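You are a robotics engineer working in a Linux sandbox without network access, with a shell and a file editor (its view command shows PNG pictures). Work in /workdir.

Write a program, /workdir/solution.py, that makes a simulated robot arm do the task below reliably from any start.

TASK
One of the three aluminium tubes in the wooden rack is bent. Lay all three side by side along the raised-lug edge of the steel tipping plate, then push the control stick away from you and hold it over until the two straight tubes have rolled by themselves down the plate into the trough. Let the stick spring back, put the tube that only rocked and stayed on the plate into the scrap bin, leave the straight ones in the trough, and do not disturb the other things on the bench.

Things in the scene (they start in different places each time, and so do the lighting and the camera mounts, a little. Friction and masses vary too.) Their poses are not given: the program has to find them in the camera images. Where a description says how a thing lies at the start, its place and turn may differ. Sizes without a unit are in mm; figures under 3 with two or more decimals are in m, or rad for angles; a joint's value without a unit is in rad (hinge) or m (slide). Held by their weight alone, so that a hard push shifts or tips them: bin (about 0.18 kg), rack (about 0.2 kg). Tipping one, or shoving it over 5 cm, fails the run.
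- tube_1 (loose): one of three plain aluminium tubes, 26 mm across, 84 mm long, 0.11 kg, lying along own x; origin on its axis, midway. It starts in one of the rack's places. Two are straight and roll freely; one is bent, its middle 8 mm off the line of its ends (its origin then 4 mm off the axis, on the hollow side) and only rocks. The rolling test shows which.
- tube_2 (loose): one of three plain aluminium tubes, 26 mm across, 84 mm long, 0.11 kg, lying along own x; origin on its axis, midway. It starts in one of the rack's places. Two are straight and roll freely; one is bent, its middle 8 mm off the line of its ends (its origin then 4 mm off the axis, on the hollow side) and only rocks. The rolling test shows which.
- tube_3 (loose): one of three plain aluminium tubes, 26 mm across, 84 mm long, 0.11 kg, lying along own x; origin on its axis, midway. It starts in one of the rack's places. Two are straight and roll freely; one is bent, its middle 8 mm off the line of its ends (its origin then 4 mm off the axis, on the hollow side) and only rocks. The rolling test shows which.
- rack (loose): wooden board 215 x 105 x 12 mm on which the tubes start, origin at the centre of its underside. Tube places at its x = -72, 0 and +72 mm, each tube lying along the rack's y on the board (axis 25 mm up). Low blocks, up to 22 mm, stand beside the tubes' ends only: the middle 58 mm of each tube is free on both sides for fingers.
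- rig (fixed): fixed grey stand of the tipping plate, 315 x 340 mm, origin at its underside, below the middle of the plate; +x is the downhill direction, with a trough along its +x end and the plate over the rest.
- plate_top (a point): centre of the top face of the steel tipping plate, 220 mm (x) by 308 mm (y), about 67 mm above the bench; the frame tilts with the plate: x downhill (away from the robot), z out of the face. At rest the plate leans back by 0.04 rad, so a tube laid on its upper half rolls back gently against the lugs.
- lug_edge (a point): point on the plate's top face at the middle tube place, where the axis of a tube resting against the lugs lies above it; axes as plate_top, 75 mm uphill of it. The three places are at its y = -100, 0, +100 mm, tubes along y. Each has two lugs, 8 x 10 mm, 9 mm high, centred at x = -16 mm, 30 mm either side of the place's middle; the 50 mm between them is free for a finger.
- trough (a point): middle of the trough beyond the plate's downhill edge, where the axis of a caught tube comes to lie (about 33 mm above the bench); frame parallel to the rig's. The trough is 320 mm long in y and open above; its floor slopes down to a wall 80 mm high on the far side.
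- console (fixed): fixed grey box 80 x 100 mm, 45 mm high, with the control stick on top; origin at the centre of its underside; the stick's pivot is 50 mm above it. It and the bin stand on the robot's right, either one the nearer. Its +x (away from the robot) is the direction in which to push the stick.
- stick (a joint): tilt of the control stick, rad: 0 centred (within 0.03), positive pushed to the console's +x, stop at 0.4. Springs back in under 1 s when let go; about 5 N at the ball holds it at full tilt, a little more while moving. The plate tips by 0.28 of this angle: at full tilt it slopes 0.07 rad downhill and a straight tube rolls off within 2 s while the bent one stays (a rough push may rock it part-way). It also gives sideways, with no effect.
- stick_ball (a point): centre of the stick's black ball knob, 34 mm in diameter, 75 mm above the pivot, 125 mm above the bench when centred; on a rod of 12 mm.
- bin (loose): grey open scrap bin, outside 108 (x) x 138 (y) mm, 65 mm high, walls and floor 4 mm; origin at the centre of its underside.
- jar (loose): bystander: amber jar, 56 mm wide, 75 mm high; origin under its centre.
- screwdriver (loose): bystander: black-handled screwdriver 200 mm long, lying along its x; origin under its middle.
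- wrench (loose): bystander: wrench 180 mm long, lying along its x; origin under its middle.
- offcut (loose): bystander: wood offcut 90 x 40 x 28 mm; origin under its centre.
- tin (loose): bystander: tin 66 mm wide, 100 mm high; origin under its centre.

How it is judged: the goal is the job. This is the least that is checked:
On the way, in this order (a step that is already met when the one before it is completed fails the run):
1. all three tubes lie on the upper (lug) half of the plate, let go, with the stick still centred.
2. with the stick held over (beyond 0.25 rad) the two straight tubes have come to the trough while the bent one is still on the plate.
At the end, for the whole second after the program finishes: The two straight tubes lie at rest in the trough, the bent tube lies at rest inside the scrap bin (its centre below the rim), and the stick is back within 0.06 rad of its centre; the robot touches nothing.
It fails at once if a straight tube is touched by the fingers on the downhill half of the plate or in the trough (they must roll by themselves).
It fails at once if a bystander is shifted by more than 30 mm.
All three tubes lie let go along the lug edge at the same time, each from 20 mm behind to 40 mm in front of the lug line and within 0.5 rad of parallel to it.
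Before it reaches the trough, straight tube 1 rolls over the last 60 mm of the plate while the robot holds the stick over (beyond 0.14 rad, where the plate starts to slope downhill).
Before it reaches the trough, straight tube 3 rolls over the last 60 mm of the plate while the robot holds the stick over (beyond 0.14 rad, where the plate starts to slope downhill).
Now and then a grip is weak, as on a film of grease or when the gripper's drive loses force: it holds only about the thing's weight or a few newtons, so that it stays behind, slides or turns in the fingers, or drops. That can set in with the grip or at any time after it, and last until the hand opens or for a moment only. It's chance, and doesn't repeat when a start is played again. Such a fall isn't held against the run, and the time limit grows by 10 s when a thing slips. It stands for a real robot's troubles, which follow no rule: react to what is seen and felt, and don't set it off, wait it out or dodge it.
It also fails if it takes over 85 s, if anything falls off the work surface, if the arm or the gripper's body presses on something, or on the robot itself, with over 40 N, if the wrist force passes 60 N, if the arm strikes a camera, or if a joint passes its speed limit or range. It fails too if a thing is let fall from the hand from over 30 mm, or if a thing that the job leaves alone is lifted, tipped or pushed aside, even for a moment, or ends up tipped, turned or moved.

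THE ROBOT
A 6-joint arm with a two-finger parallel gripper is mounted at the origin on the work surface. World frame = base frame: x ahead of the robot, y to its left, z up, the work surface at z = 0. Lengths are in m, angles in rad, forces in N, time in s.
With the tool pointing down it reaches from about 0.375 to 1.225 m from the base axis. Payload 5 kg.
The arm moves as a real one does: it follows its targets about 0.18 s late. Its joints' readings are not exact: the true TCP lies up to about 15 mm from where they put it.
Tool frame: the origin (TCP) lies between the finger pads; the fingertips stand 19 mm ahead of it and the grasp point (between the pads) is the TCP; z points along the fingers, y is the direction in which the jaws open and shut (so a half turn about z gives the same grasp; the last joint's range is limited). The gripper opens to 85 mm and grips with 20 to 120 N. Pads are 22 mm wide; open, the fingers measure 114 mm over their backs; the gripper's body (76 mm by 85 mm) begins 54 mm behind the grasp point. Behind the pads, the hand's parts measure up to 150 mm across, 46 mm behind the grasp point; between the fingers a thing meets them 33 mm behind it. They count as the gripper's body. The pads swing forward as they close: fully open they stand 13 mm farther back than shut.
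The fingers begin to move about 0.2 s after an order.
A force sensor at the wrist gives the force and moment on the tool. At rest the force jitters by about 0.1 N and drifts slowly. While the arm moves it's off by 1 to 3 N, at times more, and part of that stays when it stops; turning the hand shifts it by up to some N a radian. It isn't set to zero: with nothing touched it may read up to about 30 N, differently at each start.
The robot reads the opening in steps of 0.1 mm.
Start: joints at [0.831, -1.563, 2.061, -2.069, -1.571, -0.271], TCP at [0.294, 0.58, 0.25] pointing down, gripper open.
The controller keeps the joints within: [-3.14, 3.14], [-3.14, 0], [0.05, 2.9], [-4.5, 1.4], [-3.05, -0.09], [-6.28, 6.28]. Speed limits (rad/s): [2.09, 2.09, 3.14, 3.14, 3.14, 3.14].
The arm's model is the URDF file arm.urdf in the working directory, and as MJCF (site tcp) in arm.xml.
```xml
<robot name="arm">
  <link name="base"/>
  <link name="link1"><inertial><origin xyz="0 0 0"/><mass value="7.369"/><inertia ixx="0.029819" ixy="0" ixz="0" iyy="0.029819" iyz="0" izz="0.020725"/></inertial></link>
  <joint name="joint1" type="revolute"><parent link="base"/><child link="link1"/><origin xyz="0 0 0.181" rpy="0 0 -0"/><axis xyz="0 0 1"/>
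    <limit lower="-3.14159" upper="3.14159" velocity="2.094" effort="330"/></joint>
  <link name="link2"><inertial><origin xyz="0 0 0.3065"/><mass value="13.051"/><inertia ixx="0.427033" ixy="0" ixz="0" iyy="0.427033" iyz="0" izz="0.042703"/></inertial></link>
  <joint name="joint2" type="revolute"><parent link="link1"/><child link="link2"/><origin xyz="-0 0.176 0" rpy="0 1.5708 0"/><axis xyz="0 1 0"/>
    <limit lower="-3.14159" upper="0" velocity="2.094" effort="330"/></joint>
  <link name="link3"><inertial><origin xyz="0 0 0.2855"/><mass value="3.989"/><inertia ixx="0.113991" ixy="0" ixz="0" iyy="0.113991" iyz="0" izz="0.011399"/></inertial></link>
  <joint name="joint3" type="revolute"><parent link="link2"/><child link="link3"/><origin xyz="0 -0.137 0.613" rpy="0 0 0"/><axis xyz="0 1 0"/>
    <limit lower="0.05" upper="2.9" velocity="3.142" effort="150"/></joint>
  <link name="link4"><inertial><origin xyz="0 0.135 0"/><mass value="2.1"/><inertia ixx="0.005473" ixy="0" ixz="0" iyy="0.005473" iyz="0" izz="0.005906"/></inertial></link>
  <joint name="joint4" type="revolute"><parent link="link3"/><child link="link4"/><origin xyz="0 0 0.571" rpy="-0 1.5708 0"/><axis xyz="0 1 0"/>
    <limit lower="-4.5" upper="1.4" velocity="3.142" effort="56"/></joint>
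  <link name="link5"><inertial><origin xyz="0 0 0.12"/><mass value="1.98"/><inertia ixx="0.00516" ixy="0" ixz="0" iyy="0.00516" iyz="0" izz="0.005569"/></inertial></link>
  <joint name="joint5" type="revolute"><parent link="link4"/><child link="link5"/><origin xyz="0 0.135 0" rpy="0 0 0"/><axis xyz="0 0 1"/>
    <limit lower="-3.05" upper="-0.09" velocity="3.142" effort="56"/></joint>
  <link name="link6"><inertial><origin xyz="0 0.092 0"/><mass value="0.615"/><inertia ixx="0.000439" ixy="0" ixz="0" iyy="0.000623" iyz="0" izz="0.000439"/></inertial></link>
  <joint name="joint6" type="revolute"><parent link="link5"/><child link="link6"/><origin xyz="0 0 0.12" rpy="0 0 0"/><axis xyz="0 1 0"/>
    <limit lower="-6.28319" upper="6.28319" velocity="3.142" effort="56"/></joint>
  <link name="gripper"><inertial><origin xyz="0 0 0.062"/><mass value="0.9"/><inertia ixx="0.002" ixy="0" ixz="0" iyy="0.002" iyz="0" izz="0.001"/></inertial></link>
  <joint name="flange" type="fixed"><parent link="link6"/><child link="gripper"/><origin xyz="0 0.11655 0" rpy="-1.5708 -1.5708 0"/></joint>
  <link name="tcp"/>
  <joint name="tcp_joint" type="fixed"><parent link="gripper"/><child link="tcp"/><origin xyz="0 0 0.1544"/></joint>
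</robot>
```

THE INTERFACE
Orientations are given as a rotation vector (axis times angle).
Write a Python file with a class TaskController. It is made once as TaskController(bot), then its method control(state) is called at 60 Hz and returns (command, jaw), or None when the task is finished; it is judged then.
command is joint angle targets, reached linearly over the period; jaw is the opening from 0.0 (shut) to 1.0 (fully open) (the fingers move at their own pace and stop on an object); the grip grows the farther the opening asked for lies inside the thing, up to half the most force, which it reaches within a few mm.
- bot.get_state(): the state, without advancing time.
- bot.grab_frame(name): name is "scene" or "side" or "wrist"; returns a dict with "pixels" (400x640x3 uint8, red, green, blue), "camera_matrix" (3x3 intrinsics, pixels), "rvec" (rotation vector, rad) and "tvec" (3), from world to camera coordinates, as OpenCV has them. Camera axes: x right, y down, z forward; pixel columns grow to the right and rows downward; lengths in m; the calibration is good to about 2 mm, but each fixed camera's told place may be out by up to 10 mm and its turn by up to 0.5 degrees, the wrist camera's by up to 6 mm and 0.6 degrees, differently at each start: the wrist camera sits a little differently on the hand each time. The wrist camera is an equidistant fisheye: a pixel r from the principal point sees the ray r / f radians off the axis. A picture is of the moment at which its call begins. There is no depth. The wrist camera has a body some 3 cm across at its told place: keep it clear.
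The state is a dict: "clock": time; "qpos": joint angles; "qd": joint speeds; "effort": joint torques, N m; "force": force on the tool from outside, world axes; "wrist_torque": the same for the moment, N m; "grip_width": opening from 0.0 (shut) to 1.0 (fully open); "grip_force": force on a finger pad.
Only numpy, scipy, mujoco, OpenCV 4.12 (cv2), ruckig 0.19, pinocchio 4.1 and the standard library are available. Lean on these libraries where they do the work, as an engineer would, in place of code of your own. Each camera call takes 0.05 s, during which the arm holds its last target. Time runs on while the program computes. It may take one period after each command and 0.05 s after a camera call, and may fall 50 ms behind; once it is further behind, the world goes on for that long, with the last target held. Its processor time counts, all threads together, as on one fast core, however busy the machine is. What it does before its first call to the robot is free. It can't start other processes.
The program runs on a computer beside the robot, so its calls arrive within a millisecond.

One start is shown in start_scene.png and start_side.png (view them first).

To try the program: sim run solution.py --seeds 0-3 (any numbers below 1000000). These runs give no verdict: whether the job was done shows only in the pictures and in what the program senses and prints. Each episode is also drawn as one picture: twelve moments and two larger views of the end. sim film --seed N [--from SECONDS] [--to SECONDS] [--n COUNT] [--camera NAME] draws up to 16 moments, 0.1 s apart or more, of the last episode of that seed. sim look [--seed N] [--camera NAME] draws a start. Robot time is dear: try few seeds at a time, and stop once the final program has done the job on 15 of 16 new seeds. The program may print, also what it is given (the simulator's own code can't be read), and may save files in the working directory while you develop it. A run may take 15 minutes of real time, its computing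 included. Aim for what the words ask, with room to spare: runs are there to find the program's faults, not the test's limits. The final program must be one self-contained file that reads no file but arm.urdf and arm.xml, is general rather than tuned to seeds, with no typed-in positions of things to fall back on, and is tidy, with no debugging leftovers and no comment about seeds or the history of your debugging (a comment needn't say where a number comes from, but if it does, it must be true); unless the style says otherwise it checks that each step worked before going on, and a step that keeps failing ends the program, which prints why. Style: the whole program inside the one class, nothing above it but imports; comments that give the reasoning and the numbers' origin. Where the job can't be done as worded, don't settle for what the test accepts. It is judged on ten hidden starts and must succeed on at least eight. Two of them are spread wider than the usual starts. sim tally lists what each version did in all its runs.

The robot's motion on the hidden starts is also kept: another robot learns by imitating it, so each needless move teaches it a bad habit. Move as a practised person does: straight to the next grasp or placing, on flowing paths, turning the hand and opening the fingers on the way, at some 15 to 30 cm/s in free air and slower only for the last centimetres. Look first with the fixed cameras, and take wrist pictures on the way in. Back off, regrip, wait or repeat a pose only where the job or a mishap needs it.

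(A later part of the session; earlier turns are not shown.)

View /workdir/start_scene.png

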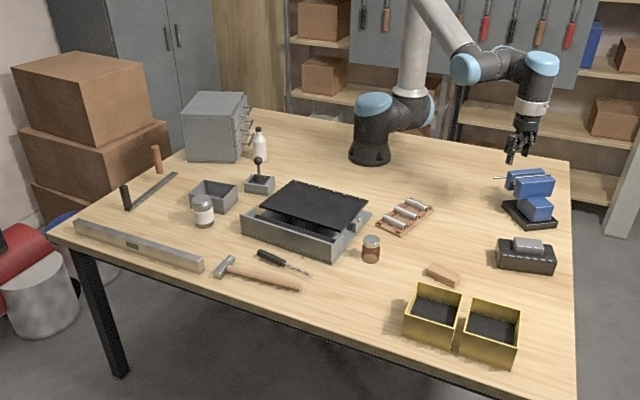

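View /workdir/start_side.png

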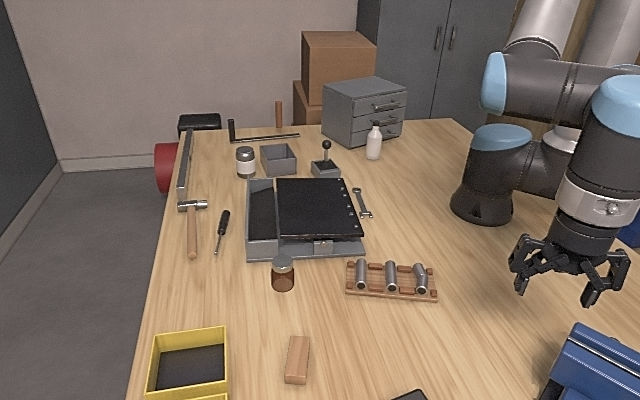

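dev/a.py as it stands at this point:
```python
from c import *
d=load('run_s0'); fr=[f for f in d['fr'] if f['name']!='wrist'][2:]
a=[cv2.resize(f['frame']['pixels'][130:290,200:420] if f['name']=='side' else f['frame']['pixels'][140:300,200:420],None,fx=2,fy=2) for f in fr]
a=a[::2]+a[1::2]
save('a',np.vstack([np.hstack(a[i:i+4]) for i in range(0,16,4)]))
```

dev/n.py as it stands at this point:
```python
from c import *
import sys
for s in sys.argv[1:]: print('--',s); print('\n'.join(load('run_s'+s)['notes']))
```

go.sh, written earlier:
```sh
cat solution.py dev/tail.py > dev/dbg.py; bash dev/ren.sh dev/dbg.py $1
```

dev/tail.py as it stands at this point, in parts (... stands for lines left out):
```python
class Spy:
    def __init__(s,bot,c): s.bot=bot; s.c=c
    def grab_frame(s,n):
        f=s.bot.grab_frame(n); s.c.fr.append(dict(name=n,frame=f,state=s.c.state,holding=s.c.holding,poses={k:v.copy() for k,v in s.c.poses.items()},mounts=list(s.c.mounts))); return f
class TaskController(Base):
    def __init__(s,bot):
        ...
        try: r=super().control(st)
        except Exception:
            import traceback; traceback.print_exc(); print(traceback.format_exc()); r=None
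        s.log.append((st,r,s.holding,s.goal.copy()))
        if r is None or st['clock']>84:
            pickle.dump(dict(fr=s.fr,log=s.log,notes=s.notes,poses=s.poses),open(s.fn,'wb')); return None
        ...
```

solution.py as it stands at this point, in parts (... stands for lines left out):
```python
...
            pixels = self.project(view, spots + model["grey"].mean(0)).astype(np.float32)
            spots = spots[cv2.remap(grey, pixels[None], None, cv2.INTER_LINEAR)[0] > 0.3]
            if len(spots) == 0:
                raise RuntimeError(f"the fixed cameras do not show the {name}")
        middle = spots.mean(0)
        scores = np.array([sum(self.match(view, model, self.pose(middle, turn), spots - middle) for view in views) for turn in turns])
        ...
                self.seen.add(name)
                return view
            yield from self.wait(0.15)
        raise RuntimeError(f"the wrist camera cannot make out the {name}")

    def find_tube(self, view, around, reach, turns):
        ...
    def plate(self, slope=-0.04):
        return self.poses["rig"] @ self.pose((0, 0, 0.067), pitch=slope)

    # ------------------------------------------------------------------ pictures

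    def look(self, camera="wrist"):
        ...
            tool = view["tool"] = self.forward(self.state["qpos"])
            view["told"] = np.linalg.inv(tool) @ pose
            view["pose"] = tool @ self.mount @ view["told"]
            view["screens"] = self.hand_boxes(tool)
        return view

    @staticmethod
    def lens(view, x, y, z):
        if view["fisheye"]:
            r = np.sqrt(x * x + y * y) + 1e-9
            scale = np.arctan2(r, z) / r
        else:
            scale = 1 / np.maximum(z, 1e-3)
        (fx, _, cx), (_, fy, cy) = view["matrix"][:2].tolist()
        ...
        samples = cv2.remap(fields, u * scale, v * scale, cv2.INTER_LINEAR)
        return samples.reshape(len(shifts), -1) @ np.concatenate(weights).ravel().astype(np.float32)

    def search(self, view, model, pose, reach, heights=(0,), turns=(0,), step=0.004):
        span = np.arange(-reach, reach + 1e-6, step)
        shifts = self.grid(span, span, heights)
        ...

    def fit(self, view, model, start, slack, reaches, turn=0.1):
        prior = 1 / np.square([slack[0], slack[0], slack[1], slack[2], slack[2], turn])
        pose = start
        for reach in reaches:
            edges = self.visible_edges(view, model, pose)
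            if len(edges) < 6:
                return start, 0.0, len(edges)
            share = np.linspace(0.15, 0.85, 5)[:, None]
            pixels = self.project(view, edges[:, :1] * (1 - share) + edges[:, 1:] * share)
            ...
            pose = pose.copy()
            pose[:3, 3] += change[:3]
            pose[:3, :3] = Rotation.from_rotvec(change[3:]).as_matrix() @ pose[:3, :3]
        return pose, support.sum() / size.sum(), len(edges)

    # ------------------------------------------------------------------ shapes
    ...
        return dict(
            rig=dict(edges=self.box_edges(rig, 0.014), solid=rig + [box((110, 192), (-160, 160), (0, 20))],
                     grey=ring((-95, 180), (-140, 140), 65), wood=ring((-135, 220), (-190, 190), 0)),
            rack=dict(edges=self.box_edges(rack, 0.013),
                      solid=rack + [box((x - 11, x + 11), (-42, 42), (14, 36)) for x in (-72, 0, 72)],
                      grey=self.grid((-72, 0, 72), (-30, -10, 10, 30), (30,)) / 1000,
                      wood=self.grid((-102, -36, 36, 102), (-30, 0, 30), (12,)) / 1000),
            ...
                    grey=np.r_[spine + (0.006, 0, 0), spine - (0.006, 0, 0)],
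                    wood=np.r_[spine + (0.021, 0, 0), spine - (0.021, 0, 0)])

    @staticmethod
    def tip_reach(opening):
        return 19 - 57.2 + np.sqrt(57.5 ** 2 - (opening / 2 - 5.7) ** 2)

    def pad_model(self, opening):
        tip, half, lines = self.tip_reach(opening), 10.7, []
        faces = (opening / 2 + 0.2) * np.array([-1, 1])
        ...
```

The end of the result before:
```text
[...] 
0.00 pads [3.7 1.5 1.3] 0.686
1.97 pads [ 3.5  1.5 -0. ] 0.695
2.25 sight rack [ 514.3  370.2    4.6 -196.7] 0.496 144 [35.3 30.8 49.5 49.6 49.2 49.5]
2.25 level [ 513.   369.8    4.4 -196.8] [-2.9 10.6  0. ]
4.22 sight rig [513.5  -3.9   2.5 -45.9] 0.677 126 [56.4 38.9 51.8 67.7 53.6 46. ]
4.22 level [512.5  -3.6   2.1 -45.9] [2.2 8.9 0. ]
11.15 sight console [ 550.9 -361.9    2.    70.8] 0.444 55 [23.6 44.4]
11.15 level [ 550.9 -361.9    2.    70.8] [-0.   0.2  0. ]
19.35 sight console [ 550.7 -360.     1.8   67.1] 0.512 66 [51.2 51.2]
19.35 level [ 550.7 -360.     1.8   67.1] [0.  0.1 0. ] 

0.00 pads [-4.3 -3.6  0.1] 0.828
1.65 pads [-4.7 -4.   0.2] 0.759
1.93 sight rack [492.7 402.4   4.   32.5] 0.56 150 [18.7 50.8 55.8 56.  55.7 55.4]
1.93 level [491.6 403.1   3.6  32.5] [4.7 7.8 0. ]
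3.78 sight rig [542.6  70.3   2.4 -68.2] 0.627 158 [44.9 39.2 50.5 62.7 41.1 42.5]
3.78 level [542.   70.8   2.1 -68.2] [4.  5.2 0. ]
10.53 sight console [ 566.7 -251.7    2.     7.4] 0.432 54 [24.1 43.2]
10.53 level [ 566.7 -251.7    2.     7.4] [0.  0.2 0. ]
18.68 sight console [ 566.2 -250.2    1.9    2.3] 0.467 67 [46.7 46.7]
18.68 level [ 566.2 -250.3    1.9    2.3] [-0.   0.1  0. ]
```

```bash
cd /workdir; cat > /tmp/top.py <<'E'
import cv2
import mujoco
import numpy as np
import ruckig
from scipy.spatial.transform import Rotation


class TaskController:
    """Sorts the bent tube from the straight ones by the rolling test.

    The fixed cameras find everything to a centimetre or two.  On the way in, the wrist camera,
    calibrated against the finger pads in its own picture, finds each thing again in the frame of
    the joint readings, so that the arm's own error drops out.  All finding is done by fitting the
    edges of known shapes, which holds up under changing light and glare.

    The job is one generator that yields once per control period.  It steers a hand target
    (x, y, z, yaw; fingers always down) by laying jerk-limited strokes over one another, so that
    lift, crossing, correction and descent run together into one path.  Yaw is the direction in
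    which the jaws shut.  Every tube frame here has the tube along its y, like the rack and the
    plate, so a tube's yaw is also the hand's.  Shapes and openings are in mm, all else in m.
    """

    PERIOD = 1 / 60
    ACROSS = np.array([1.0, 1.0, 0.0, 1.0])     # the axes of a level stroke
    UP = np.array([0.0, 0.0, 1.0, 0.0])
    RADIUS = 0.013
    LEAN = -0.04                                # slope of the plate at rest
    SLOTS = (0.072, 0.0, -0.072)
    # Farthest place first, so no tube is carried over another.  The outer ones are drawn in by
    # 2 mm, which evens out the room to the neighbour and to the plate's side.
    PLACES = (-0.098, 0.0, 0.098)
    # 9 mm in front of the lug line (x = -75): a bent tube clears the lugs whichever way it points.
    LAY_X = -0.066
    # TCP above a held tube's axis: the tips then reach 8 mm below it and stay 5 mm off the ground.
    GRIP_RISE = 0.011
    # 48 mm leaves 11 mm to the tube and more to its neighbours.  14 mm is far enough inside the
    # tube for the full grip, and the fingers run on to it if the tube is gone.
    OPEN, SHUT = 48.0, 14.0
    CARRY = 0.125       # TCP over the bench: a held tube passes 25 mm above plate and jar
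    OVER_BALL = 0.185   # the same for the stick's ball, whose top is at 142 mm
    TRIES = 4

    class Mishap(Exception):
        """A tube is not where it should be; looking again and another try may put that right."""

    class Failure(Exception):
        """The job cannot go on."""

    def __init__(self, bot):
        cv2.setNumThreads(0)
        self.bot = bot
        self.arm = mujoco.MjModel.from_xml_path("arm.xml")
        self.arm_data = mujoco.MjData(self.arm)
        self.models = self.build_models()
        self.poses = {}             # rig, rack, console and bin, in the frame of the joint readings
        self.sighted = set()        # those of them that the wrist camera has measured
        self.cameras = {}           # the fixed cameras' poses relative to the rig
        self.first_views = {}
        self.mount = np.eye(4)      # correction to the wrist camera's told place, in the tool frame
        self.in_rack = list(self.SLOTS)
        self.laid = []              # the places on the plate that hold a tube
        self.holding = False
        self.off_centre = 0.0       # how far along the held tube from its middle it is gripped
        self.opening = 85.0
        self.time = 0.0
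        self.script = None

    def control(self, state):
        self.state = state
        if self.script is None:
            self.q = np.array(state["qpos"], float)
            self.stop_at(self.here())
            self.script = self.job()
        try:
            if self.holding and self.width() < 20:      # a held tube keeps the jaws at about 24 mm
                self.holding = False
                self.script.throw(self.Mishap("the tube slipped from the fingers"))
            else:
                next(self.script)
        except StopIteration:
            return None
        except self.Failure as reason:
            print(f"Stopped: {reason}.")
            return None
        # The strokes have their own clock, which stands still during a camera call, so that the
        # target never jumps.
        self.time += self.PERIOD
        self.q = self.inverse(self.goal - self.to_go())
        return self.q, self.opening / 85

    # ------------------------------------------------------------------------------ the job

    def job(self):
        self.survey()
        for slot in self.SLOTS:
            yield from self.transfer(self.pick_from_rack(slot), self.lay, self.count_as_laid)
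        bent = yield from self.rolling_test()
        yield from self.transfer(self.pick_at(bent, 0.165), self.scrap, self.count_as_scrapped)
        print("Done: the straight tubes rolled into the trough and the bent one is in the bin.")

    def transfer(self, pick, put, count_as_done):
        """Picks a tube and puts it down; after a mishap, finds it where it lies and starts over."""
        for _ in range(self.TRIES):
            try:
                yield from pick
                yield from put()
                return
            except self.Mishap as mishap:
                print(f"{self.state['clock']:.1f} s: {mishap}.")
            tube = yield from self.find_stray()
            if count_as_done(tube):
                return
            pick = self.pick_at(tube, self.CARRY + 0.015)
        raise self.Failure(f"a tube was still not in its place after {self.TRIES} tries")

    def pick_from_rack(self, slot):
        def spot():
            return self.poses["rack"] @ self.pose((slot, 0, 0.025))

        self.opening = self.OPEN
        if "rack" in self.sighted:
            yield from self.travel(self.flat(spot()), self.CARRY)
            yield from self.arrive(0.04)
        else:
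            # Coming from the start the camera trails the hand and sees the rack late, so the hand
            # is left sinking while that picture is worked on.
            yield from self.travel(self.flat(spot()), 0.10)
            yield from self.arrive(0.01)
        view = yield from self.sight("rack")
        self.in_rack.remove(slot)
        tube = yield from self.measure_tube(view, spot(), 0.008, (0,))
        yield from self.grasp(tube)

    def pick_at(self, rough, height):
        """Picks a tube whose place is known to a centimetre or so."""
        yield from self.travel(self.flat(rough), height, rise=0.03)
        self.opening = self.OPEN
        # The camera is on the hand's +y side: from the other side the fingers hide the tube longer.
        yield from self.arrive(0.04 if self.to_go()[1] > 0 else 0.005)
        tube = yield from self.measure_tube(self.look(), rough, 0.018, (-0.15, 0, 0.15))
        x, y, _ = self.within(self.poses["rig"], tube)
        if x > -0.02 and abs(y) < 0.16 and x < 0.2 and "console" not in self.sighted:
            raise self.Mishap("the tube lies too far down the plate to be touched")
        yield from self.grasp(tube)

    def grasp(self, tube):
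        self.off_centre, self.opening = self.plan_grasp(tube)
        target = self.flat(tube @ self.pose((0, self.off_centre, 0))) + self.UP * self.GRIP_RISE
        if (yield from self.lower(target)) > 0.004:
            raise self.Mishap("the fingers met something on the way down")
        self.opening = self.SHUT
        firm = yield from self.wait(0.8, lambda: self.state["grip_force"] > 20 and self.width() < 30)
        if not firm:
            raise self.Mishap("the fingers did not get a firm grip")
        self.holding = True

    def plan_grasp(self, tube):
        """The grip nearest the tube's middle at which lugs, blocks and walls leave the hand room."""
        solids = sum((self.solids(name) for name in self.poses), [])
        solids += [self.box((-13, 13), (-42, 42), (-13, 13), other) for other in self.other_tubes()]
        level = self.pose(tube[:3, 3], self.flat(tube)[3])
        options = []
        for opening in (self.OPEN, 38.0):
            # The ground that the fingertips sweep as they shut, and the knuckles above them.
            tips, knuckles = np.linspace(15, opening / 2 + 9, 6), np.array([opening / 2 + 33])
            points = np.r_[self.grid(np.r_[tips, -tips], (-12, -6, 0, 6, 12), (-7,)),
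                           self.grid(np.r_[knuckles, -knuckles], (-14, 14), (35,))] / 1000
            for shift in np.linspace(-0.021, 0.021, 15):
                blocked = self.hidden(self.apply(level, points + (0, shift, 0)), tube[:3, 3] + (0, 0, 9), solids)
                options.append((blocked.sum(), abs(shift), -opening, shift))
        _, _, opening, shift = min(options)
        return shift, -opening

    def lay(self):
        place = next(place for place in self.PLACES if place not in self.laid)

        def target():       # the tube is let go 1.5 mm above the plate
            spot = self.pose((self.LAY_X, place + self.off_centre, self.RADIUS + 0.0015))
            return self.flat(self.plate() @ spot) + self.UP * self.GRIP_RISE

        # A stray tube may have to be carried over those already laid.
        yield from self.travel(target(), self.CARRY + 0.015 * self.from_afar(target()), rise=self.lift_out())
        if "rig" not in self.sighted:
            yield from self.arrive(0.07)
            yield from self.sight("rig")
        yield from self.set_down(target(), self.OPEN)
        self.laid.append(place)

    def from_afar(self, target):
        return self.goal[1] < target[1] + 0.05

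    def lift_out(self):
        """How far to rise before moving off: more from a tube lying close beside rig or bin."""
        beside_rig = abs(self.within(self.poses["rig"], self.pose(self.goal[:3]))[1]) < 0.24
        return 0.06 if beside_rig and self.goal[2] < self.bench() + 0.06 else 0.02

    def set_down(self, target, opening):
        """Lowers the held tube and lets go.  One that has slid or turned in the grip lands early."""
        short = yield from self.lower(target)
        if short > 0.018:
            yield from self.lower(target, limit=25)     # enough to turn it level between the pads
            if self.here()[2] - target[2] > 0.018:
                raise self.Failure("something keeps the tube from being set down")
        self.holding = False
        self.opening = opening
        if not (yield from self.wait(1.0, lambda: self.width() > 30)):
            raise self.Failure("the fingers do not open")

    def count_as_laid(self, tube):
        """A tube that fell squarely into a free place needs no second handling."""
        x, y, _ = self.within(self.plate(), tube)
        square = abs(self.flat(tube)[3] - self.flat(self.poses["rig"])[3]) < 0.12
        places = [p for p in self.PLACES if p not in self.laid and abs(y - p) < 0.006]
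        if places and square and -0.08 < x < -0.05:
            self.laid += places
            return True
        return False

    def rolling_test(self):
        """Holds the stick over until only one tube is left on the plate; returns that tube."""
        def pad_at(x, z):
            # With the jaws 56 mm open the rear pad meets the 34 mm ball at x = 0.
            return self.flat(self.poses["console"] @ self.pose((x + 0.011, 0, z)))

        for _ in range(self.TRIES):
            yield from self.travel(pad_at(-0.006, 0), self.OVER_BALL)
            self.opening = 56.0
            yield from self.arrive(0.10)
            found = yield from self.tubes_on_plate(self.LEAN, np.arange(-0.087, -0.04, 0.004))
            self.laid = list(found)
            if len(found) == 3:
                break
            print(f"{self.state['clock']:.1f} s: a tube is not in its place at the lugs.")
            tube = yield from self.find_stray()
            if not self.count_as_laid(tube):
                yield from self.transfer(self.pick_at(tube, self.CARRY + 0.015), self.lay, self.count_as_laid)
        else:
            raise self.Failure("the three tubes could not be laid along the lug edge")

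        yield from self.arrive(0.015)
        yield from self.sight("console")
        rest = pad_at(-0.006, 0.126)
        if (yield from self.lower(rest, settle=0.006)) > 0.008:
            raise self.Failure("the fingers met something on the way down to the stick")
        # Touch trials met the stick's stop 31 mm on, the give of the fingers included; 29.5 mm
        # is all but full tilt.  The pad follows the ball down its arc.  The spring takes 5 N, so
        # 9 N can only be the stop.  An even push keeps the bent tube from rocking away.
        self.move(pad_at(0.0295, 0.120), speed=0.045)
        yield from self.guard(9, 0.001)
        # The look that first finds two tubes gone is confirmed by the next, which also gives
        # them the time to come to the bottom of the trough.
        deadline, left, confirmed = self.state["clock"] + 6, {}, False
        while not confirmed and self.state["clock"] < deadline:
            yield from self.wait(0.2)
            before = set(left)
            left = yield from self.tubes_on_plate(0.065, np.arange(-0.087, 0.125, 0.004))
            confirmed = len(left) == 1 and set(left) == before
        self.move(rest, speed=0.09)
        yield from self.arrive(0.008)
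        if not confirmed:
            yield from self.withdraw(self.OVER_BALL)
            raise self.Failure(f"{len(left)} tubes stayed on the tipped plate instead of one")
        self.laid = []
        return self.plate() @ left.popitem()[1]

    def scrap(self):
        def target():
            # The tube goes in crosswise, 8 mm above the floor: only along the bin's 130 mm is
            # there room for the knuckles.  The camera is then on the far side, off the bottle
            # and other tall things near the robot's base.
            spot = self.pose((self.off_centre, 0, 0.004 + self.RADIUS + 0.008), -np.pi / 2)
            return self.flat(self.poses["bin"] @ spot) + self.UP * self.GRIP_RISE

        way = np.linspace(self.goal[:2], target()[:2], 30)
        past_ball = np.linalg.norm(way - self.poses["console"][:2, 3], axis=1).min() < 0.1
        yield from self.travel(target(), self.OVER_BALL if past_ball else 0.145, rise=self.lift_out())
        yield from self.arrive(0.015)
        yield from self.sight("bin")
        yield from self.set_down(target(), 36.0)
        yield from self.withdraw(0.12)
        if self.tube_in_bin(self.look()) is None:
            raise self.Mishap("the tube is not to be seen in the bin")

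    def count_as_scrapped(self, tube):
        return bool((np.abs(self.within(self.poses["bin"], tube)) < (0.05, 0.065, 0.06)).all())

    # ------------------------------------------------------------------------------ motion

    def forward(self, q):
        self.arm_data.qpos[:] = q
        mujoco.mj_kinematics(self.arm, self.arm_data)
        tool = np.eye(4)
        tool[:3, :3] = self.arm_data.site_xmat[0].reshape(3, 3)
        tool[:3, 3] = self.arm_data.site_xpos[0]
        return tool

    def inverse(self, target):
        """Newton steps from the last command; the target moves only millimetres in a period."""
        c, s = np.cos(target[3]), np.sin(target[3])
        wanted = np.array([[-s, c, 0], [c, s, 0], [0, 0, -1]])
        q, jacobian = self.q, np.zeros((6, 6))
        for _ in range(2):
            tool = self.forward(q)
            mujoco.mj_comPos(self.arm, self.arm_data)
            mujoco.mj_jacSite(self.arm, self.arm_data, jacobian[:3], jacobian[3:], 0)
            turn = Rotation.from_matrix(wanted @ tool[:3, :3].T).as_rotvec()
            q = q + np.linalg.solve(jacobian, np.r_[target[:3] - tool[:3, 3], turn])
        return q

    def here(self):
        tool = self.forward(self.state["qpos"])
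        return np.r_[tool[:3, 3], np.arctan2(tool[1, 1], tool[0, 1])]

    def width(self):
        return 85 * self.state["grip_width"]

    def stop_at(self, target):
        self.goal, self.strokes = target, []

    @staticmethod
    def length(step):
        """A radian of turn counts as 0.2 m, which holds the wrist to 1.4 rad/s."""
        return max(np.linalg.norm(step[:3]), 0.2 * abs(step[3]))

    def move(self, target, axes=1.0, speed=0.27):
        """Adds the stroke that takes the given axes from the present goal to the target."""
        step = (target - self.goal) * axes
        length = self.length(step)
        if length < 1e-5:
            return
        order, profile = ruckig.InputParameter(1), ruckig.Trajectory(1)
        order.current_position, order.target_position = [length], [0.0]
        order.max_velocity, order.max_acceleration, order.max_jerk = [speed], [1.0], [5.0]
        ruckig.Ruckig(1).calculate(order, profile)
        self.strokes.append((self.time, profile, step / length))
        self.goal = self.goal + step

    def to_go(self):
        self.strokes = [s for s in self.strokes if self.time - s[0] < s[1].duration]
        return sum((way * profile.at_time(self.time - start)[0][0]
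                    for start, profile, way in self.strokes), np.zeros(4))

    def wait(self, seconds, done=lambda: False):
        """Lets time pass; says whether the condition came true within it."""
        end = self.state["clock"] + seconds
        while not done():
            if self.state["clock"] >= end:
                return False
            yield
        return True

    def arrive(self, distance):
        yield from self.wait(8, lambda: self.length(self.to_go() * self.ACROSS) <= distance)

    def travel(self, target, height, rise=0.02):
        """Makes for the height, and sets off towards the target once the hand has risen clear."""
        if not 0.33 < np.hypot(*target[:2]) < 1.15:
            raise self.Failure("a tube or its place is out of the arm's reach")
        start, height = self.goal[2] - self.to_go()[2], self.bench() + height
        self.move(self.UP * height, self.UP, 0.27 if height > start else 0.1)
        yield from self.wait(3, lambda: self.goal[2] - self.to_go()[2] >= min(start + rise, height - 0.005))
        self.move(target, self.ACROSS)

    def withdraw(self, height):
        self.move(self.UP * (self.bench() + height), self.UP)
        yield from self.wait(3, lambda: abs(self.here()[2] - self.goal[2]) < 0.005)

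    def lower(self, target, settle=0.002, limit=8):
        """Descends on the target, slowly at the last; returns how far above it the hand stopped."""
        self.move(target, self.ACROSS)
        yield from self.arrive(0.02)
        if self.goal[2] > target[2] + 0.035:
            self.move(target + self.UP * 0.022, self.UP, 0.18)
            if (yield from self.guard(limit, until=lambda: -self.to_go()[2] < 0.012)):
                return self.goal[2] - target[2]
        self.move(target, self.UP, 0.06)
        yield from self.guard(limit, settle)
        return self.goal[2] - target[2]

    def guard(self, limit, settle=0.0, until=lambda: False):
        """Follows the strokes to their end, but stops on meeting a force; says whether it did.

        The sensor is off by up to 3 N while the arm moves, so limits start well above that.
        """
        forces = [self.state["force"]]

        def pressed():
            forces.append(self.state["force"])
            return np.linalg.norm(np.mean(forces[-2:], axis=0) - np.mean(forces[:6], axis=0)) > limit

        end = self.state["clock"] + 5
        while not until() and np.linalg.norm((self.here() - self.goal)[:3]) >= settle:
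            if pressed():
                self.note("contact", self.here() * 1000, (self.goal - self.here()) * 1000, forces[-1] - forces[0])
                self.stop_at(self.here())
                return True
            if self.state["clock"] > end:
                raise self.Failure("the arm does not reach its target")
            yield
        return False

    # ------------------------------------------------------------------------------ finding things

    def note(self, *a):
        pass

    def bench(self):
        """The height of the bench as the joint readings have it; the arm's error is in it."""
        return self.poses["rig"][2, 3]

    def plate(self, slope=LEAN):
        return self.poses["rig"] @ self.pose((0, 0, 0.067), pitch=slope)

    def solids(self, name):
        return [(self.poses[name] @ frame, low, high) for frame, low, high in self.models[name]["solid"]]

    def other_tubes(self):
        """Where the tubes lie that are not being handled."""
        return ([self.poses["rack"] @ self.pose((slot, 0, 0.025)) for slot in self.in_rack]
                + [self.plate() @ self.pose((-0.072, place, self.RADIUS)) for place in self.laid])

    def survey(self):
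        """Finds the rig in both fixed cameras, ties them together by it, then finds the rest."""
        self.calibrate(self.look())
        views = self.first_views = {name: self.look(name) for name in ("side", "scene")}
        spots = self.grid(np.arange(0.35, 0.9, 0.01), np.arange(-0.3, 0.3, 0.01))
        rig = self.poses["rig"] = self.scan(views.values(), "rig", spots, np.arange(-8, 9) / 16)
        for name, view in views.items():
            start, _ = self.search([view], self.models["rig"], rig, 0.02, turns=(-0.04, 0, 0.04))
            found, _ = self.fit(view, self.models["rig"], start, (5, 3), shift=0.01)
            self.cameras[name] = np.linalg.inv(found) @ view["pose"]
            view["pose"], view["screens"] = rig @ self.cameras[name], self.solids("rig")
        # The rack is sought on the rig's left, console and bin on its right, all clear of the rig.
        for name, side in (("rack", 1), ("console", -1), ("bin", -1)):
            spots = self.grid(np.arange(0.25, 0.9, 0.006), rig[1, 3] + side * np.arange(0.15, 0.56, 0.006))
            spots = spots[np.abs(self.apply(np.linalg.inv(rig), spots)[:, 1]) > 0.21]
            turns = np.arange(-7, 8) / 8 if name == "rack" else np.arange(-4, 5) * 0.15
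            start = self.scan(views.values(), name, spots, turns)
            self.poses[name], _ = self.fit(views["side"], self.models[name], start, (3,))

    def scan(self, views, name, spots, turns):
        """The best of many places for a thing, trying only those at which both views show grey."""
        model = self.models[name]
        for view in views:
            grey = cv2.dilate(self.fields(view)[..., 2], np.ones((5, 5)))
            pixels = self.project(view, spots + model["grey"].mean(0)).astype(np.float32)
            spots = spots[cv2.remap(grey, pixels[None], None, cv2.INTER_LINEAR)[0] > 0.3]
            if len(spots) == 0:
                raise self.Failure(f"the fixed cameras do not show the {name}")
        scores = self.score_map(views, model, np.eye(4), spots, turns)
        turn, spot = np.unravel_index(scores.argmax(), scores.shape)
        self.note("scan", name, scores.max())
        return self.pose(spots[spot], turns[turn])

    def calibrate(self, view):
        """Finds the wrist camera's true place on the hand from where it sees the open pads."""
        view = dict(view, pose=view["told"], screens=[])
        pads = self.pad_model(self.width())
        start, _ = self.search([view], pads, np.eye(4), 0.0075, np.linspace(-0.009, 0.006, 6), step=0.0015)
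        found, quality = self.fit(view, pads, start, (4, 3), shift=0.005, rise=0.005, turn=1e-4)
        self.note("pads", found[:3, 3] * 1000, quality)
        if quality < 0.45:
            raise self.Failure("the wrist camera cannot make out the finger pads")
        # Touch trials on the plate showed that this fit puts the fingertips 3 mm short.
        self.mount = self.pose(-found[:3, 3] - (0, 0, 0.003))

    def sight(self, name):
        """Measures a thing with the wrist camera while the arm moves on; returns the picture.

        Rack and rig are large enough to give their distance by their size.  Once the rig has
        given the bench's height and the camera's tilt, only place and turn are left to find.
        """
        model, level_known = self.models[name], "rig" in self.sighted
        # Parallel edges lie only millimetres apart, so the fit is started from several heights.
        heights = (0,) if level_known else np.linspace(-0.006, 0.004, 6) if self.sighted else np.linspace(-0.012, 0.018, 6)
        slack = {} if level_known else dict(rise=0.01, tilt=0.006)
        for _ in range(self.TRIES):
            view = self.look()
            fits = [self.fit(view, model, self.poses[name], (4, 3), **slack)] if name in self.sighted else []
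            for height in heights:
                start, _ = self.search([view], model, self.poses[name], 0.012 if name in self.sighted else 0.036,
                                       (height,), (0,) if name == "rig" else (-0.06, 0, 0.06))
                yield
                fits.append(self.fit(view, model, start, (5, 3, 3), shift=0.01, **slack))
                yield
            found, quality = max(fits, key=lambda fit: fit[1])
            self.note("sight", name, self.flat(found) * 1000, np.array([f[1] for f in fits]) * 100)
            if quality > 0.3:
                break
            yield from self.wait(0.15)
        else:
            raise self.Failure(f"the wrist camera cannot make out the {name}")
        # The thing stands level, so any tilt in the fit is the camera's.  Turning that out about
        # the TCP keeps the calibration on the pads.
        levelling, tcp = np.eye(4), view["tool"][:3, 3]
        levelling[:3, :3] = Rotation.from_rotvec(np.cross(found[:3, 2], (0, 0, 1))).as_matrix()
        levelling[:3, 3] = tcp - levelling[:3, :3] @ tcp
        found, view["pose"] = levelling @ found, levelling @ view["pose"]
        if not level_known:
            shift = (found - self.poses[name])[:3, 3]
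            for other, pose in self.poses.items():      # the rest is off by much the same
                pose[:3, 3] += shift * ((0, 0, 1) if other in self.sighted else 1)
            if name == "rig":
                self.mount = np.linalg.inv(view["tool"]) @ view["pose"] @ np.linalg.inv(view["told"])
        self.poses[name] = found
        self.sighted.add(name)
        return view

    def measure_tube(self, view, rough, reach, turns):
        """The middle of the tube near a rough pose, trying it straight and bent either way."""
        options = []
        for bend in (0.0, -0.008, 0.008):
            model = self.tube_model(bend)
            start, score = self.search([view], model, rough @ self.pose((bend / 2, 0, 0)), reach, turns=turns, step=0.002)
            found, quality = self.fit(view, model, start, (3, 3))
            options.append((score + quality, found, bend))
            yield
        score, found, bend = max(options, key=lambda option: option[0])
        self.note("tube", bend, self.flat(found) * 1000, np.array([o[0] for o in options]) * 100)
        if score < 0.9:
            raise self.Mishap("the wrist camera shows no tube where one should be")
        return found

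    def tubes_on_plate(self, slope, xs):
        """What the fixed cameras see in the three lanes: {place: tube pose in the plate's frame}."""
        views, found, sc = [], {}, []
        for name in self.cameras:
            views.append(self.look(name))
            self.fields(views[-1])
            yield
        turns = np.linspace(-0.3, 0.3, 5)
        for place in self.PLACES:
            spots = self.grid(xs, place + np.linspace(-0.015, 0.015, 7), (self.RADIUS,))
            scores = self.score_map(views, self.tube_model(0), self.plate(slope), spots, turns)
            turn, spot = np.unravel_index(scores.argmax(), scores.shape)
            sc += [scores.max() * 100, spots[spot][0] * 1000]
            if scores.max() > 0.55:
                found[place] = self.pose(spots[spot], turns[turn])
            yield
        self.note("lanes", np.array(sc))
        return found

    def tube_in_bin(self, view):
        view = dict(view, screens=view["screens"] + self.solids("bin"))
        floor = self.poses["bin"] @ self.pose((0, 0, 0.004 + self.RADIUS))
        spots, turns = self.grid(np.linspace(-0.036, 0.036, 19), np.linspace(-0.052, 0.052, 27)), np.arange(-8, 8) * np.pi / 16
        scores = self.score_map([view], self.tube_model(0), floor, spots, turns)
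        # Only places with both ends inside the walls count; the walls' own edges look like a tube.
        half = np.abs(np.c_[np.sin(turns), np.cos(turns)])
        half = 0.04 * half + 0.011 * half[:, ::-1]
        scores[(np.abs(spots[:, :2]) + half[:, None] > (0.05, 0.065)).any(2)] = 0
        turn, spot = np.unravel_index(scores.argmax(), scores.shape)
        self.note("in bin", scores.max(), spots[spot] * 1000, turns[turn])
        return floor @ self.pose(spots[spot], turns[turn]) if scores.max() > 0.3 else None

    def ground(self, spots):
        """The given spots, each raised to the axis of a tube lying there."""
        heights = np.full(len(spots), self.bench())
        on_rack = (np.abs(self.apply(np.linalg.inv(self.poses["rack"]), spots)[:, :2]) < (0.105, 0.05)).all(1)
        x, y, _ = self.apply(np.linalg.inv(self.poses["rig"]), spots).T
        on_plate = (np.abs(x) < 0.11) & (np.abs(y) < 0.154)
        heights += np.select([on_rack, on_plate], [0.012, 0.067 - self.LEAN * x])
        return np.c_[spots[:, :2], heights + self.RADIUS]

    def find_stray(self):
        """Rises to look for a tube that got away, and returns its pose once it lies still."""
        where = self.here()
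        self.stop_at(self.goal - self.to_go())
        self.opening = self.OPEN
        yield from self.wait(0.6, lambda: self.width() > 32)
        near_ball = np.linalg.norm(where[:2] - self.poses["console"][:2, 3]) < 0.12
        yield from self.travel(where, self.OVER_BALL if near_ball else 0.16)
        yield from self.wait(3, lambda: self.length(self.here() - self.goal) < 0.01)
        last = None
        for _ in range(3 * self.TRIES):
            views = [self.look(name) for name in ("wrist", *self.cameras)]
            tube = self.best_stray(views, where)
            if tube is None and np.linalg.norm(where[:2] - self.poses["bin"][:2, 3]) < 0.1:
                tube = self.tube_in_bin(views[0])
            if tube is not None and last is not None and np.linalg.norm((tube - last)[:3, 3]) < 0.008:
                return tube
            last = tube
            yield from self.wait(0.1)
        raise self.Failure("a tube that got away cannot be found lying still")

    def best_stray(self, views, where):
        """The fixed cameras propose places for a stray tube, and all three views choose."""
        model, turns = self.tube_model(0), np.arange(-6, 6) * np.pi / 12
        span = np.arange(-0.3, 0.3, 0.007)
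        spots = self.ground(self.grid(where[0] + span, where[1] + span))
        x, y, _ = self.apply(np.linalg.inv(self.poses["rig"]), spots).T
        free = (x < 0.11) | (x > 0.2) | (np.abs(y) > 0.17)      # nothing is taken from the trough
        for other in self.other_tubes():
            free &= (np.abs(self.apply(np.linalg.inv(other), spots)[:, :2]) > (0.02, 0.06)).any(1)
        spots = spots[free]
        # On the bare bench, what looked like a tube at the start is a tool or an edge.
        before = [dict(view, pose=self.poses["rig"] @ self.cameras[name], screens=[])
                  for name, view in self.first_views.items()]
        clutter = np.maximum(self.score_map(before, model, np.eye(4), spots, turns), 0)
        clutter[:, spots[:, 2] > self.bench() + 0.02] = 0
        scores = self.score_map([dict(view, screens=[]) for view in views[1:]], model, np.eye(4), spots, turns) - clutter
        options = []
        for _ in range(4):
            turn, spot = np.unravel_index(scores.argmax(), scores.shape)
            rough = self.pose(spots[spot], turns[turn])
            # It may lie across a block or another tube; the three views together give its height.
            tube, score = self.search(views, model, rough, 0.012, (0, 0.005, 0.01, 0.015, 0.02, 0.026), (-0.13, 0, 0.13), 0.003)
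            options.append((score - clutter[turn, spot] * 2 / 3, tube))
            self.note("stray", self.flat(tube) * 1000, scores.max(), score, clutter[turn, spot])
            scores[:, np.linalg.norm(spots - spots[spot], axis=1) < 0.035] = -1
        score, tube = max(options, key=lambda option: option[0])
        return tube if score > 0.4 else None

E
python - <<'E'
s=open('solution.py').read()
rest=s[s.index('    # ------------------------------------------------------------------ pictures'):]
rest=rest.replace('''            view["screens"] = self.hand_boxes(tool)
''','''            view["screens"] = self.hand_boxes(tool)
        elif camera in self.cameras:
            view["pose"] = self.poses["rig"] @ self.cameras[camera]
''')
a=rest.index('    def search('); b=rest.index('        pose = start\n')
rest=rest[:a]+'''    def score_map(self, views, model, frame, spots, turns):
        """Mean match over the views for every turn (rows) and spot (columns), given in a frame."""
        middle = spots.mean(0)
        shifts = (spots - middle) @ frame[:3, :3].T
        return np.array([np.mean([self.match(view, model, frame @ self.pose(middle, turn), shifts) for view in views], 0)
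                         for turn in turns])

    def search(self, views, model, pose, reach, heights=(0,), turns=(0,), step=0.004):
        """The best match within a window about a pose, and its score."""
        span = np.arange(-reach, reach + 1e-6, step)
        spots = self.grid(span, span, heights)
        scores = self.score_map(views, model, pose, spots, turns)
        turn, spot = np.unravel_index(scores.argmax(), scores.shape)
        return pose @ self.pose(spots[spot], turns[turn]), scores.max()

    def fit(self, view, model, start, reaches, shift=0.003, rise=1e-4, tilt=1e-4, turn=0.1):
        prior = 1 / np.square([shift, shift, rise, tilt, tilt, turn])
'''+rest[b:]
rest=rest.replace("return start, 0.0, len(edges)","return start, 0.0").replace("return pose, support.sum() / size.sum(), len(edges)","return pose, support.sum() / max(size.sum(), 20)")
rest=rest.replace('''edges=self.box_edges(rack, 0.013),
                      solid=rack + [box((x - 11, x + 11), (-42, 42), (14, 36)) for x in (-72, 0, 72)],''','''edges=self.box_edges(rack, 0.013), solid=rack,''')
rest+='''
    @staticmethod
    def within(frame, pose):
        """A pose's position in another frame."""
        return (pose[:3, 3] - frame[:3, 3]) @ frame[:3, :3]
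'''
open('solution.py','w').write(open('/tmp/top.py').read()+rest)
E
sed -i 's/mounts=list(s.c.mounts)/mount=s.c.mount.copy(),cameras=dict(s.c.cameras),laid=list(s.c.laid),in_rack=list(s.c.in_rack)/' dev/tail.py
python - <<'E'
s=open('/workdir/dev/tail.py').read()
s=s.replace("        s.log.append(","        if r is not None and (np.linalg.norm(st['force']-s.log[0][0]['force'])>30 if s.log else False) and not getattr(s,'sv',0): s.sv=1; pickle.dump(dict(fr=s.fr,log=s.log,notes=s.notes,poses=s.poses),open(s.fn,'wb'))\n        s.log.append(")
open('/workdir/dev/tail.py','w').write(s)
E
bash dev/go.sh 0,1,4,8; python dev/n.py 0 1 4 8 | grep -v scan
```

```text
seed 0: ran (35.93 s, 0.36 s of it while the program computed)
  peaks (forces smoothed over 0.04 s; joint_speed as a share of its limit): {'wrist_N': 8.93, 'joint_speed': 0.33}
  printed:
    Done: the straight tubes rolled into the trough and the bent one is in the bin.
seed 1: ran (34.62 s, 0.37 s of it while the program computed)
  peaks (forces smoothed over 0.04 s; joint_speed as a share of its limit): {'wrist_N': 8.29, 'joint_speed': 0.41}
  printed:
    Done: the straight tubes rolled into the trough and the bent one is in the bin.
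seed 4: ran (36.13 s, 0.33 s of it while the program computed)
  peaks (forces smoothed over 0.04 s; joint_speed as a share of its limit): {'wrist_N': 8.39, 'joint_speed': 0.3}
  printed:
    Done: the straight tubes rolled into the trough and the bent one is in the bin.
seed 8: ran (35.06 s, 0.19 s of it while the program computed)
  peaks (forces smoothed over 0.04 s; joint_speed as a share of its limit): {'wrist_N': 10.09, 'joint_speed': 0.4}
  printed:
    Done: the straight tubes rolled into the trough and the bent one is in the bin.
seed 0 drawn, picture: /workdir/pics/film_29_0.png
seed 1 drawn, picture: /workdir/pics/film_29_1.png
seed 4 drawn, picture: /workdir/pics/film_29_4.png
seed 8 drawn, picture: /workdir/pics/film_29_8.png
4 run
-- 0
0.00 pads [-3.8  2.1 -4.5] 0.749
2.14 sight rack [408.9 324.1   5.7 -68.3] [32.2 58.3 58.3 58.2 58.1 46.6]
2.19 tube 0.0 [480.7 320.   30.7 -75.1] [180.2 139.7 148.2]
5.79 sight rig [500.6 -31.2   5.9 -95.3] [42.6 59.4 59.1 59.4 59.2 59.6]
9.12 sight rack [408.9 323.7   5.7 -68.8] [44.6 44.3]
9.18 tube -0.008 [404.7 320.1  30.7 -69.6] [173.9 190.2 148. ]
15.46 sight rack [409.1 324.3   5.8 -69. ] [47.9 47.6]
15.51 tube 0.0 [337.1 332.5  30.8 -66. ] [202.  153.1 162.8]
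21.56 lanes [ 67.2 -79.   73.2 -83.  100.1 -79. ]
21.89 sight console [ 532.7 -320.9    5.7  -70.3] [25.2]
22.12 sight console [ 531.1 -321.1    5.7  -30.6] [23.5]
22.36 sight console [ 527.9 -319.2    5.7   39.3] [34.1]
25.04 lanes [ 73.4 -59.   70.9 -75.  107.6 -59. ]
25.43 lanes [ 77.7 -11.   83.1 -63.  109.6 -11. ]
25.81 lanes [ 62.5  69.   82.5 -63.   96.5  65. ]
26.19 lanes [ 22.1 -63.   82.  -63.   40.5 -83. ]
26.57 lanes [ 22.2 -63.   81.8 -63.   40.3 -83. ]
28.77 tube -0.008 [ 430.1  -23.    82.9 -106.5] [139.  223.6 105.9]
32.06 sight bin [ 336.8 -294.     5.7   55.5] [48.6]
34.52 in bin 0.903 [4. 0. 0.] -1.374
-- 1
0.00 pads [-3.  -4.  -3.4] 0.817
2.10 sight rack [447.2 346.4   5.7 429.3] [43.7 59.8 59.9 59.9 59.9 59.8]
2.15 tube -0.008 [508.7 374.6  30.6 446.7] [148.3 170.1  99.4]
5.77 sight rig [547.3  23.6   5.4  93.8] [47.3 58.9 59.4 40.7 41.4 47.2]
9.03 sight rack [447.  341.9   4.9 434.2] [35.7 36.8]
9.08 tube 0.0 [444.7 347.8  29.9 439.7] [189.6 147.3 146.9]
15.17 sight rack [445.6 345.6   5.  432.9] [34.1 36.8]
15.22 tube 0.0 [381.7 311.7  30.  432.4] [185.1 144.8 152.5]
21.05 lanes [ 56.5 -67.   79.6 -75.   95.5 -75. ]
21.40 sight console [ 432.6 -304.2    4.8  115.9] [33.1]
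24.08 lanes [ 62.6 -71.   82.4 -55.  101.2 -55. ]
24.47 lanes [ 67.5 -59.   77.   -7.   97.2  -7. ]
24.85 lanes [ 67.  -59.   70.6  69.   89.8  69. ]
25.23 lanes [ 63.8 -63.   34.3 -83.   45.8 -79. ]
25.62 lanes [ 64.1 -59.   34.4 101.   46.1 -79. ]
27.55 tube -0.008 [484.8 -81.4  82.   99. ] [103.5 158.7  74.6]
30.82 sight bin [ 580.6 -337.6    4.8  147. ] [42.4]
33.27 in bin 0.598 [ 0. -4.  0.] 1.374
-- 4
0.00 pads [0.1 0.2 2.6] 0.792
2.12 sight rack [ 458.8  399.3    7.1 -298.6] [30.2 30.9 37.9 40.8 37.8 26.2]
2.17 tube 0.0 [ 528.6  382.7   32.1 -299.6] [161.5 115.  131.9]
5.67 sight rig [532.1  61.9   6.8 -79.5] [49.4 50.2 49.2 65.5 47.9 32.6]
8.97 sight rack [ 457.9  399.4    6.4 -295.1] [35.9 35.9]
9.02 tube 0.0 [ 458.7  401.8   31.4 -294. ] [176.4 142.9 146.8]
15.28 sight rack [ 458.1  400.4    6.4 -298.2] [36.3 36. ]
15.33 tube -0.008 [ 385.2  423.    31.4 -293.9] [158.9 201.7 116.7]
21.38 lanes [ 70.2 -75.   73.5 -75.   74.8 -87. ]
21.72 sight console [ 558.1 -243.5    6.4  -76. ] [27.2]
21.95 sight console [ 553.1 -241.6    6.3  -97.6] [32.1]
24.43 lanes [ 60.4 -59.   73.4 -83.   79.5 -63. ]
24.82 lanes [ 51.   -7.   72.  -11.   77.5 -63. ]
25.20 lanes [ 53.3  97.   72.8  69.   76.9 -63. ]
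25.58 lanes [ 37.4 101.   38.4 105.   77.7 -63. ]
25.97 lanes [ 37.1 101.   37.8 105.   76.8 -63. ]
28.55 tube -0.008 [468.6 166.1  83.5 -72.8] [141.6 173.3  96.5]
32.27 sight bin [ 422.1 -249.3    6.3  -86. ] [47.5]
34.78 in bin 0.603 [ 4. -4.  0.] -1.374
-- 8
0.00 pads [-1.5 -2.2 -5.6] 0.778
2.31 sight rack [ 434.3  265.1    4.1 -411.3] [29.1 35.6 45.7 46.1 37.8 28.7]
2.36 tube -0.008 [ 496.5  240.3   29.  -416. ] [134.  163.3  97.6]
5.79 sight rig [514.1 -53.7   3.4  54.7] [37.  40.8 64.3 64.3 64.3 51.8]
8.99 sight rack [ 432.4  266.6    2.6 -408.4] [38.2 38. ]
9.04 tube 0.0 [ 430.9  264.4   27.6 -408.7] [216.4 153.7 176.7]
15.26 sight rack [ 432.3  266.6    2.7 -413.6] [39.9 39.8]
15.31 tube 0.0 [ 365.5  295.7   27.7 -409.5] [219.2 160.4 179.7]
21.52 lanes [ 61.1 -67.   60.  -79.   79.8 -79. ]
21.86 sight console [ 395.6 -410.6    2.5 -161.9] [37.6]
24.34 lanes [ 49.8 -71.   74.1 -59.   97.7 -59. ]
24.73 lanes [ 56.9 -63.   77.3 -11.   89.2 -11. ]
25.11 lanes [ 57.7 -63.   70.   65.   87.8  69. ]
25.49 lanes [ 56.4 -63.   25.1 105.   35.3 101. ]
25.88 lanes [ 60.8 -63.   27.3 105.   37.8 101. ]
27.89 tube -0.008 [ 446.6 -154.5   79.7   60.7] [132.4 207.9  93.3]
31.26 sight bin [ 550.5 -351.5    2.5   31.5] [49.7]
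33.71 in bin 0.584 [ 0. -4.  0.] -1.571
```

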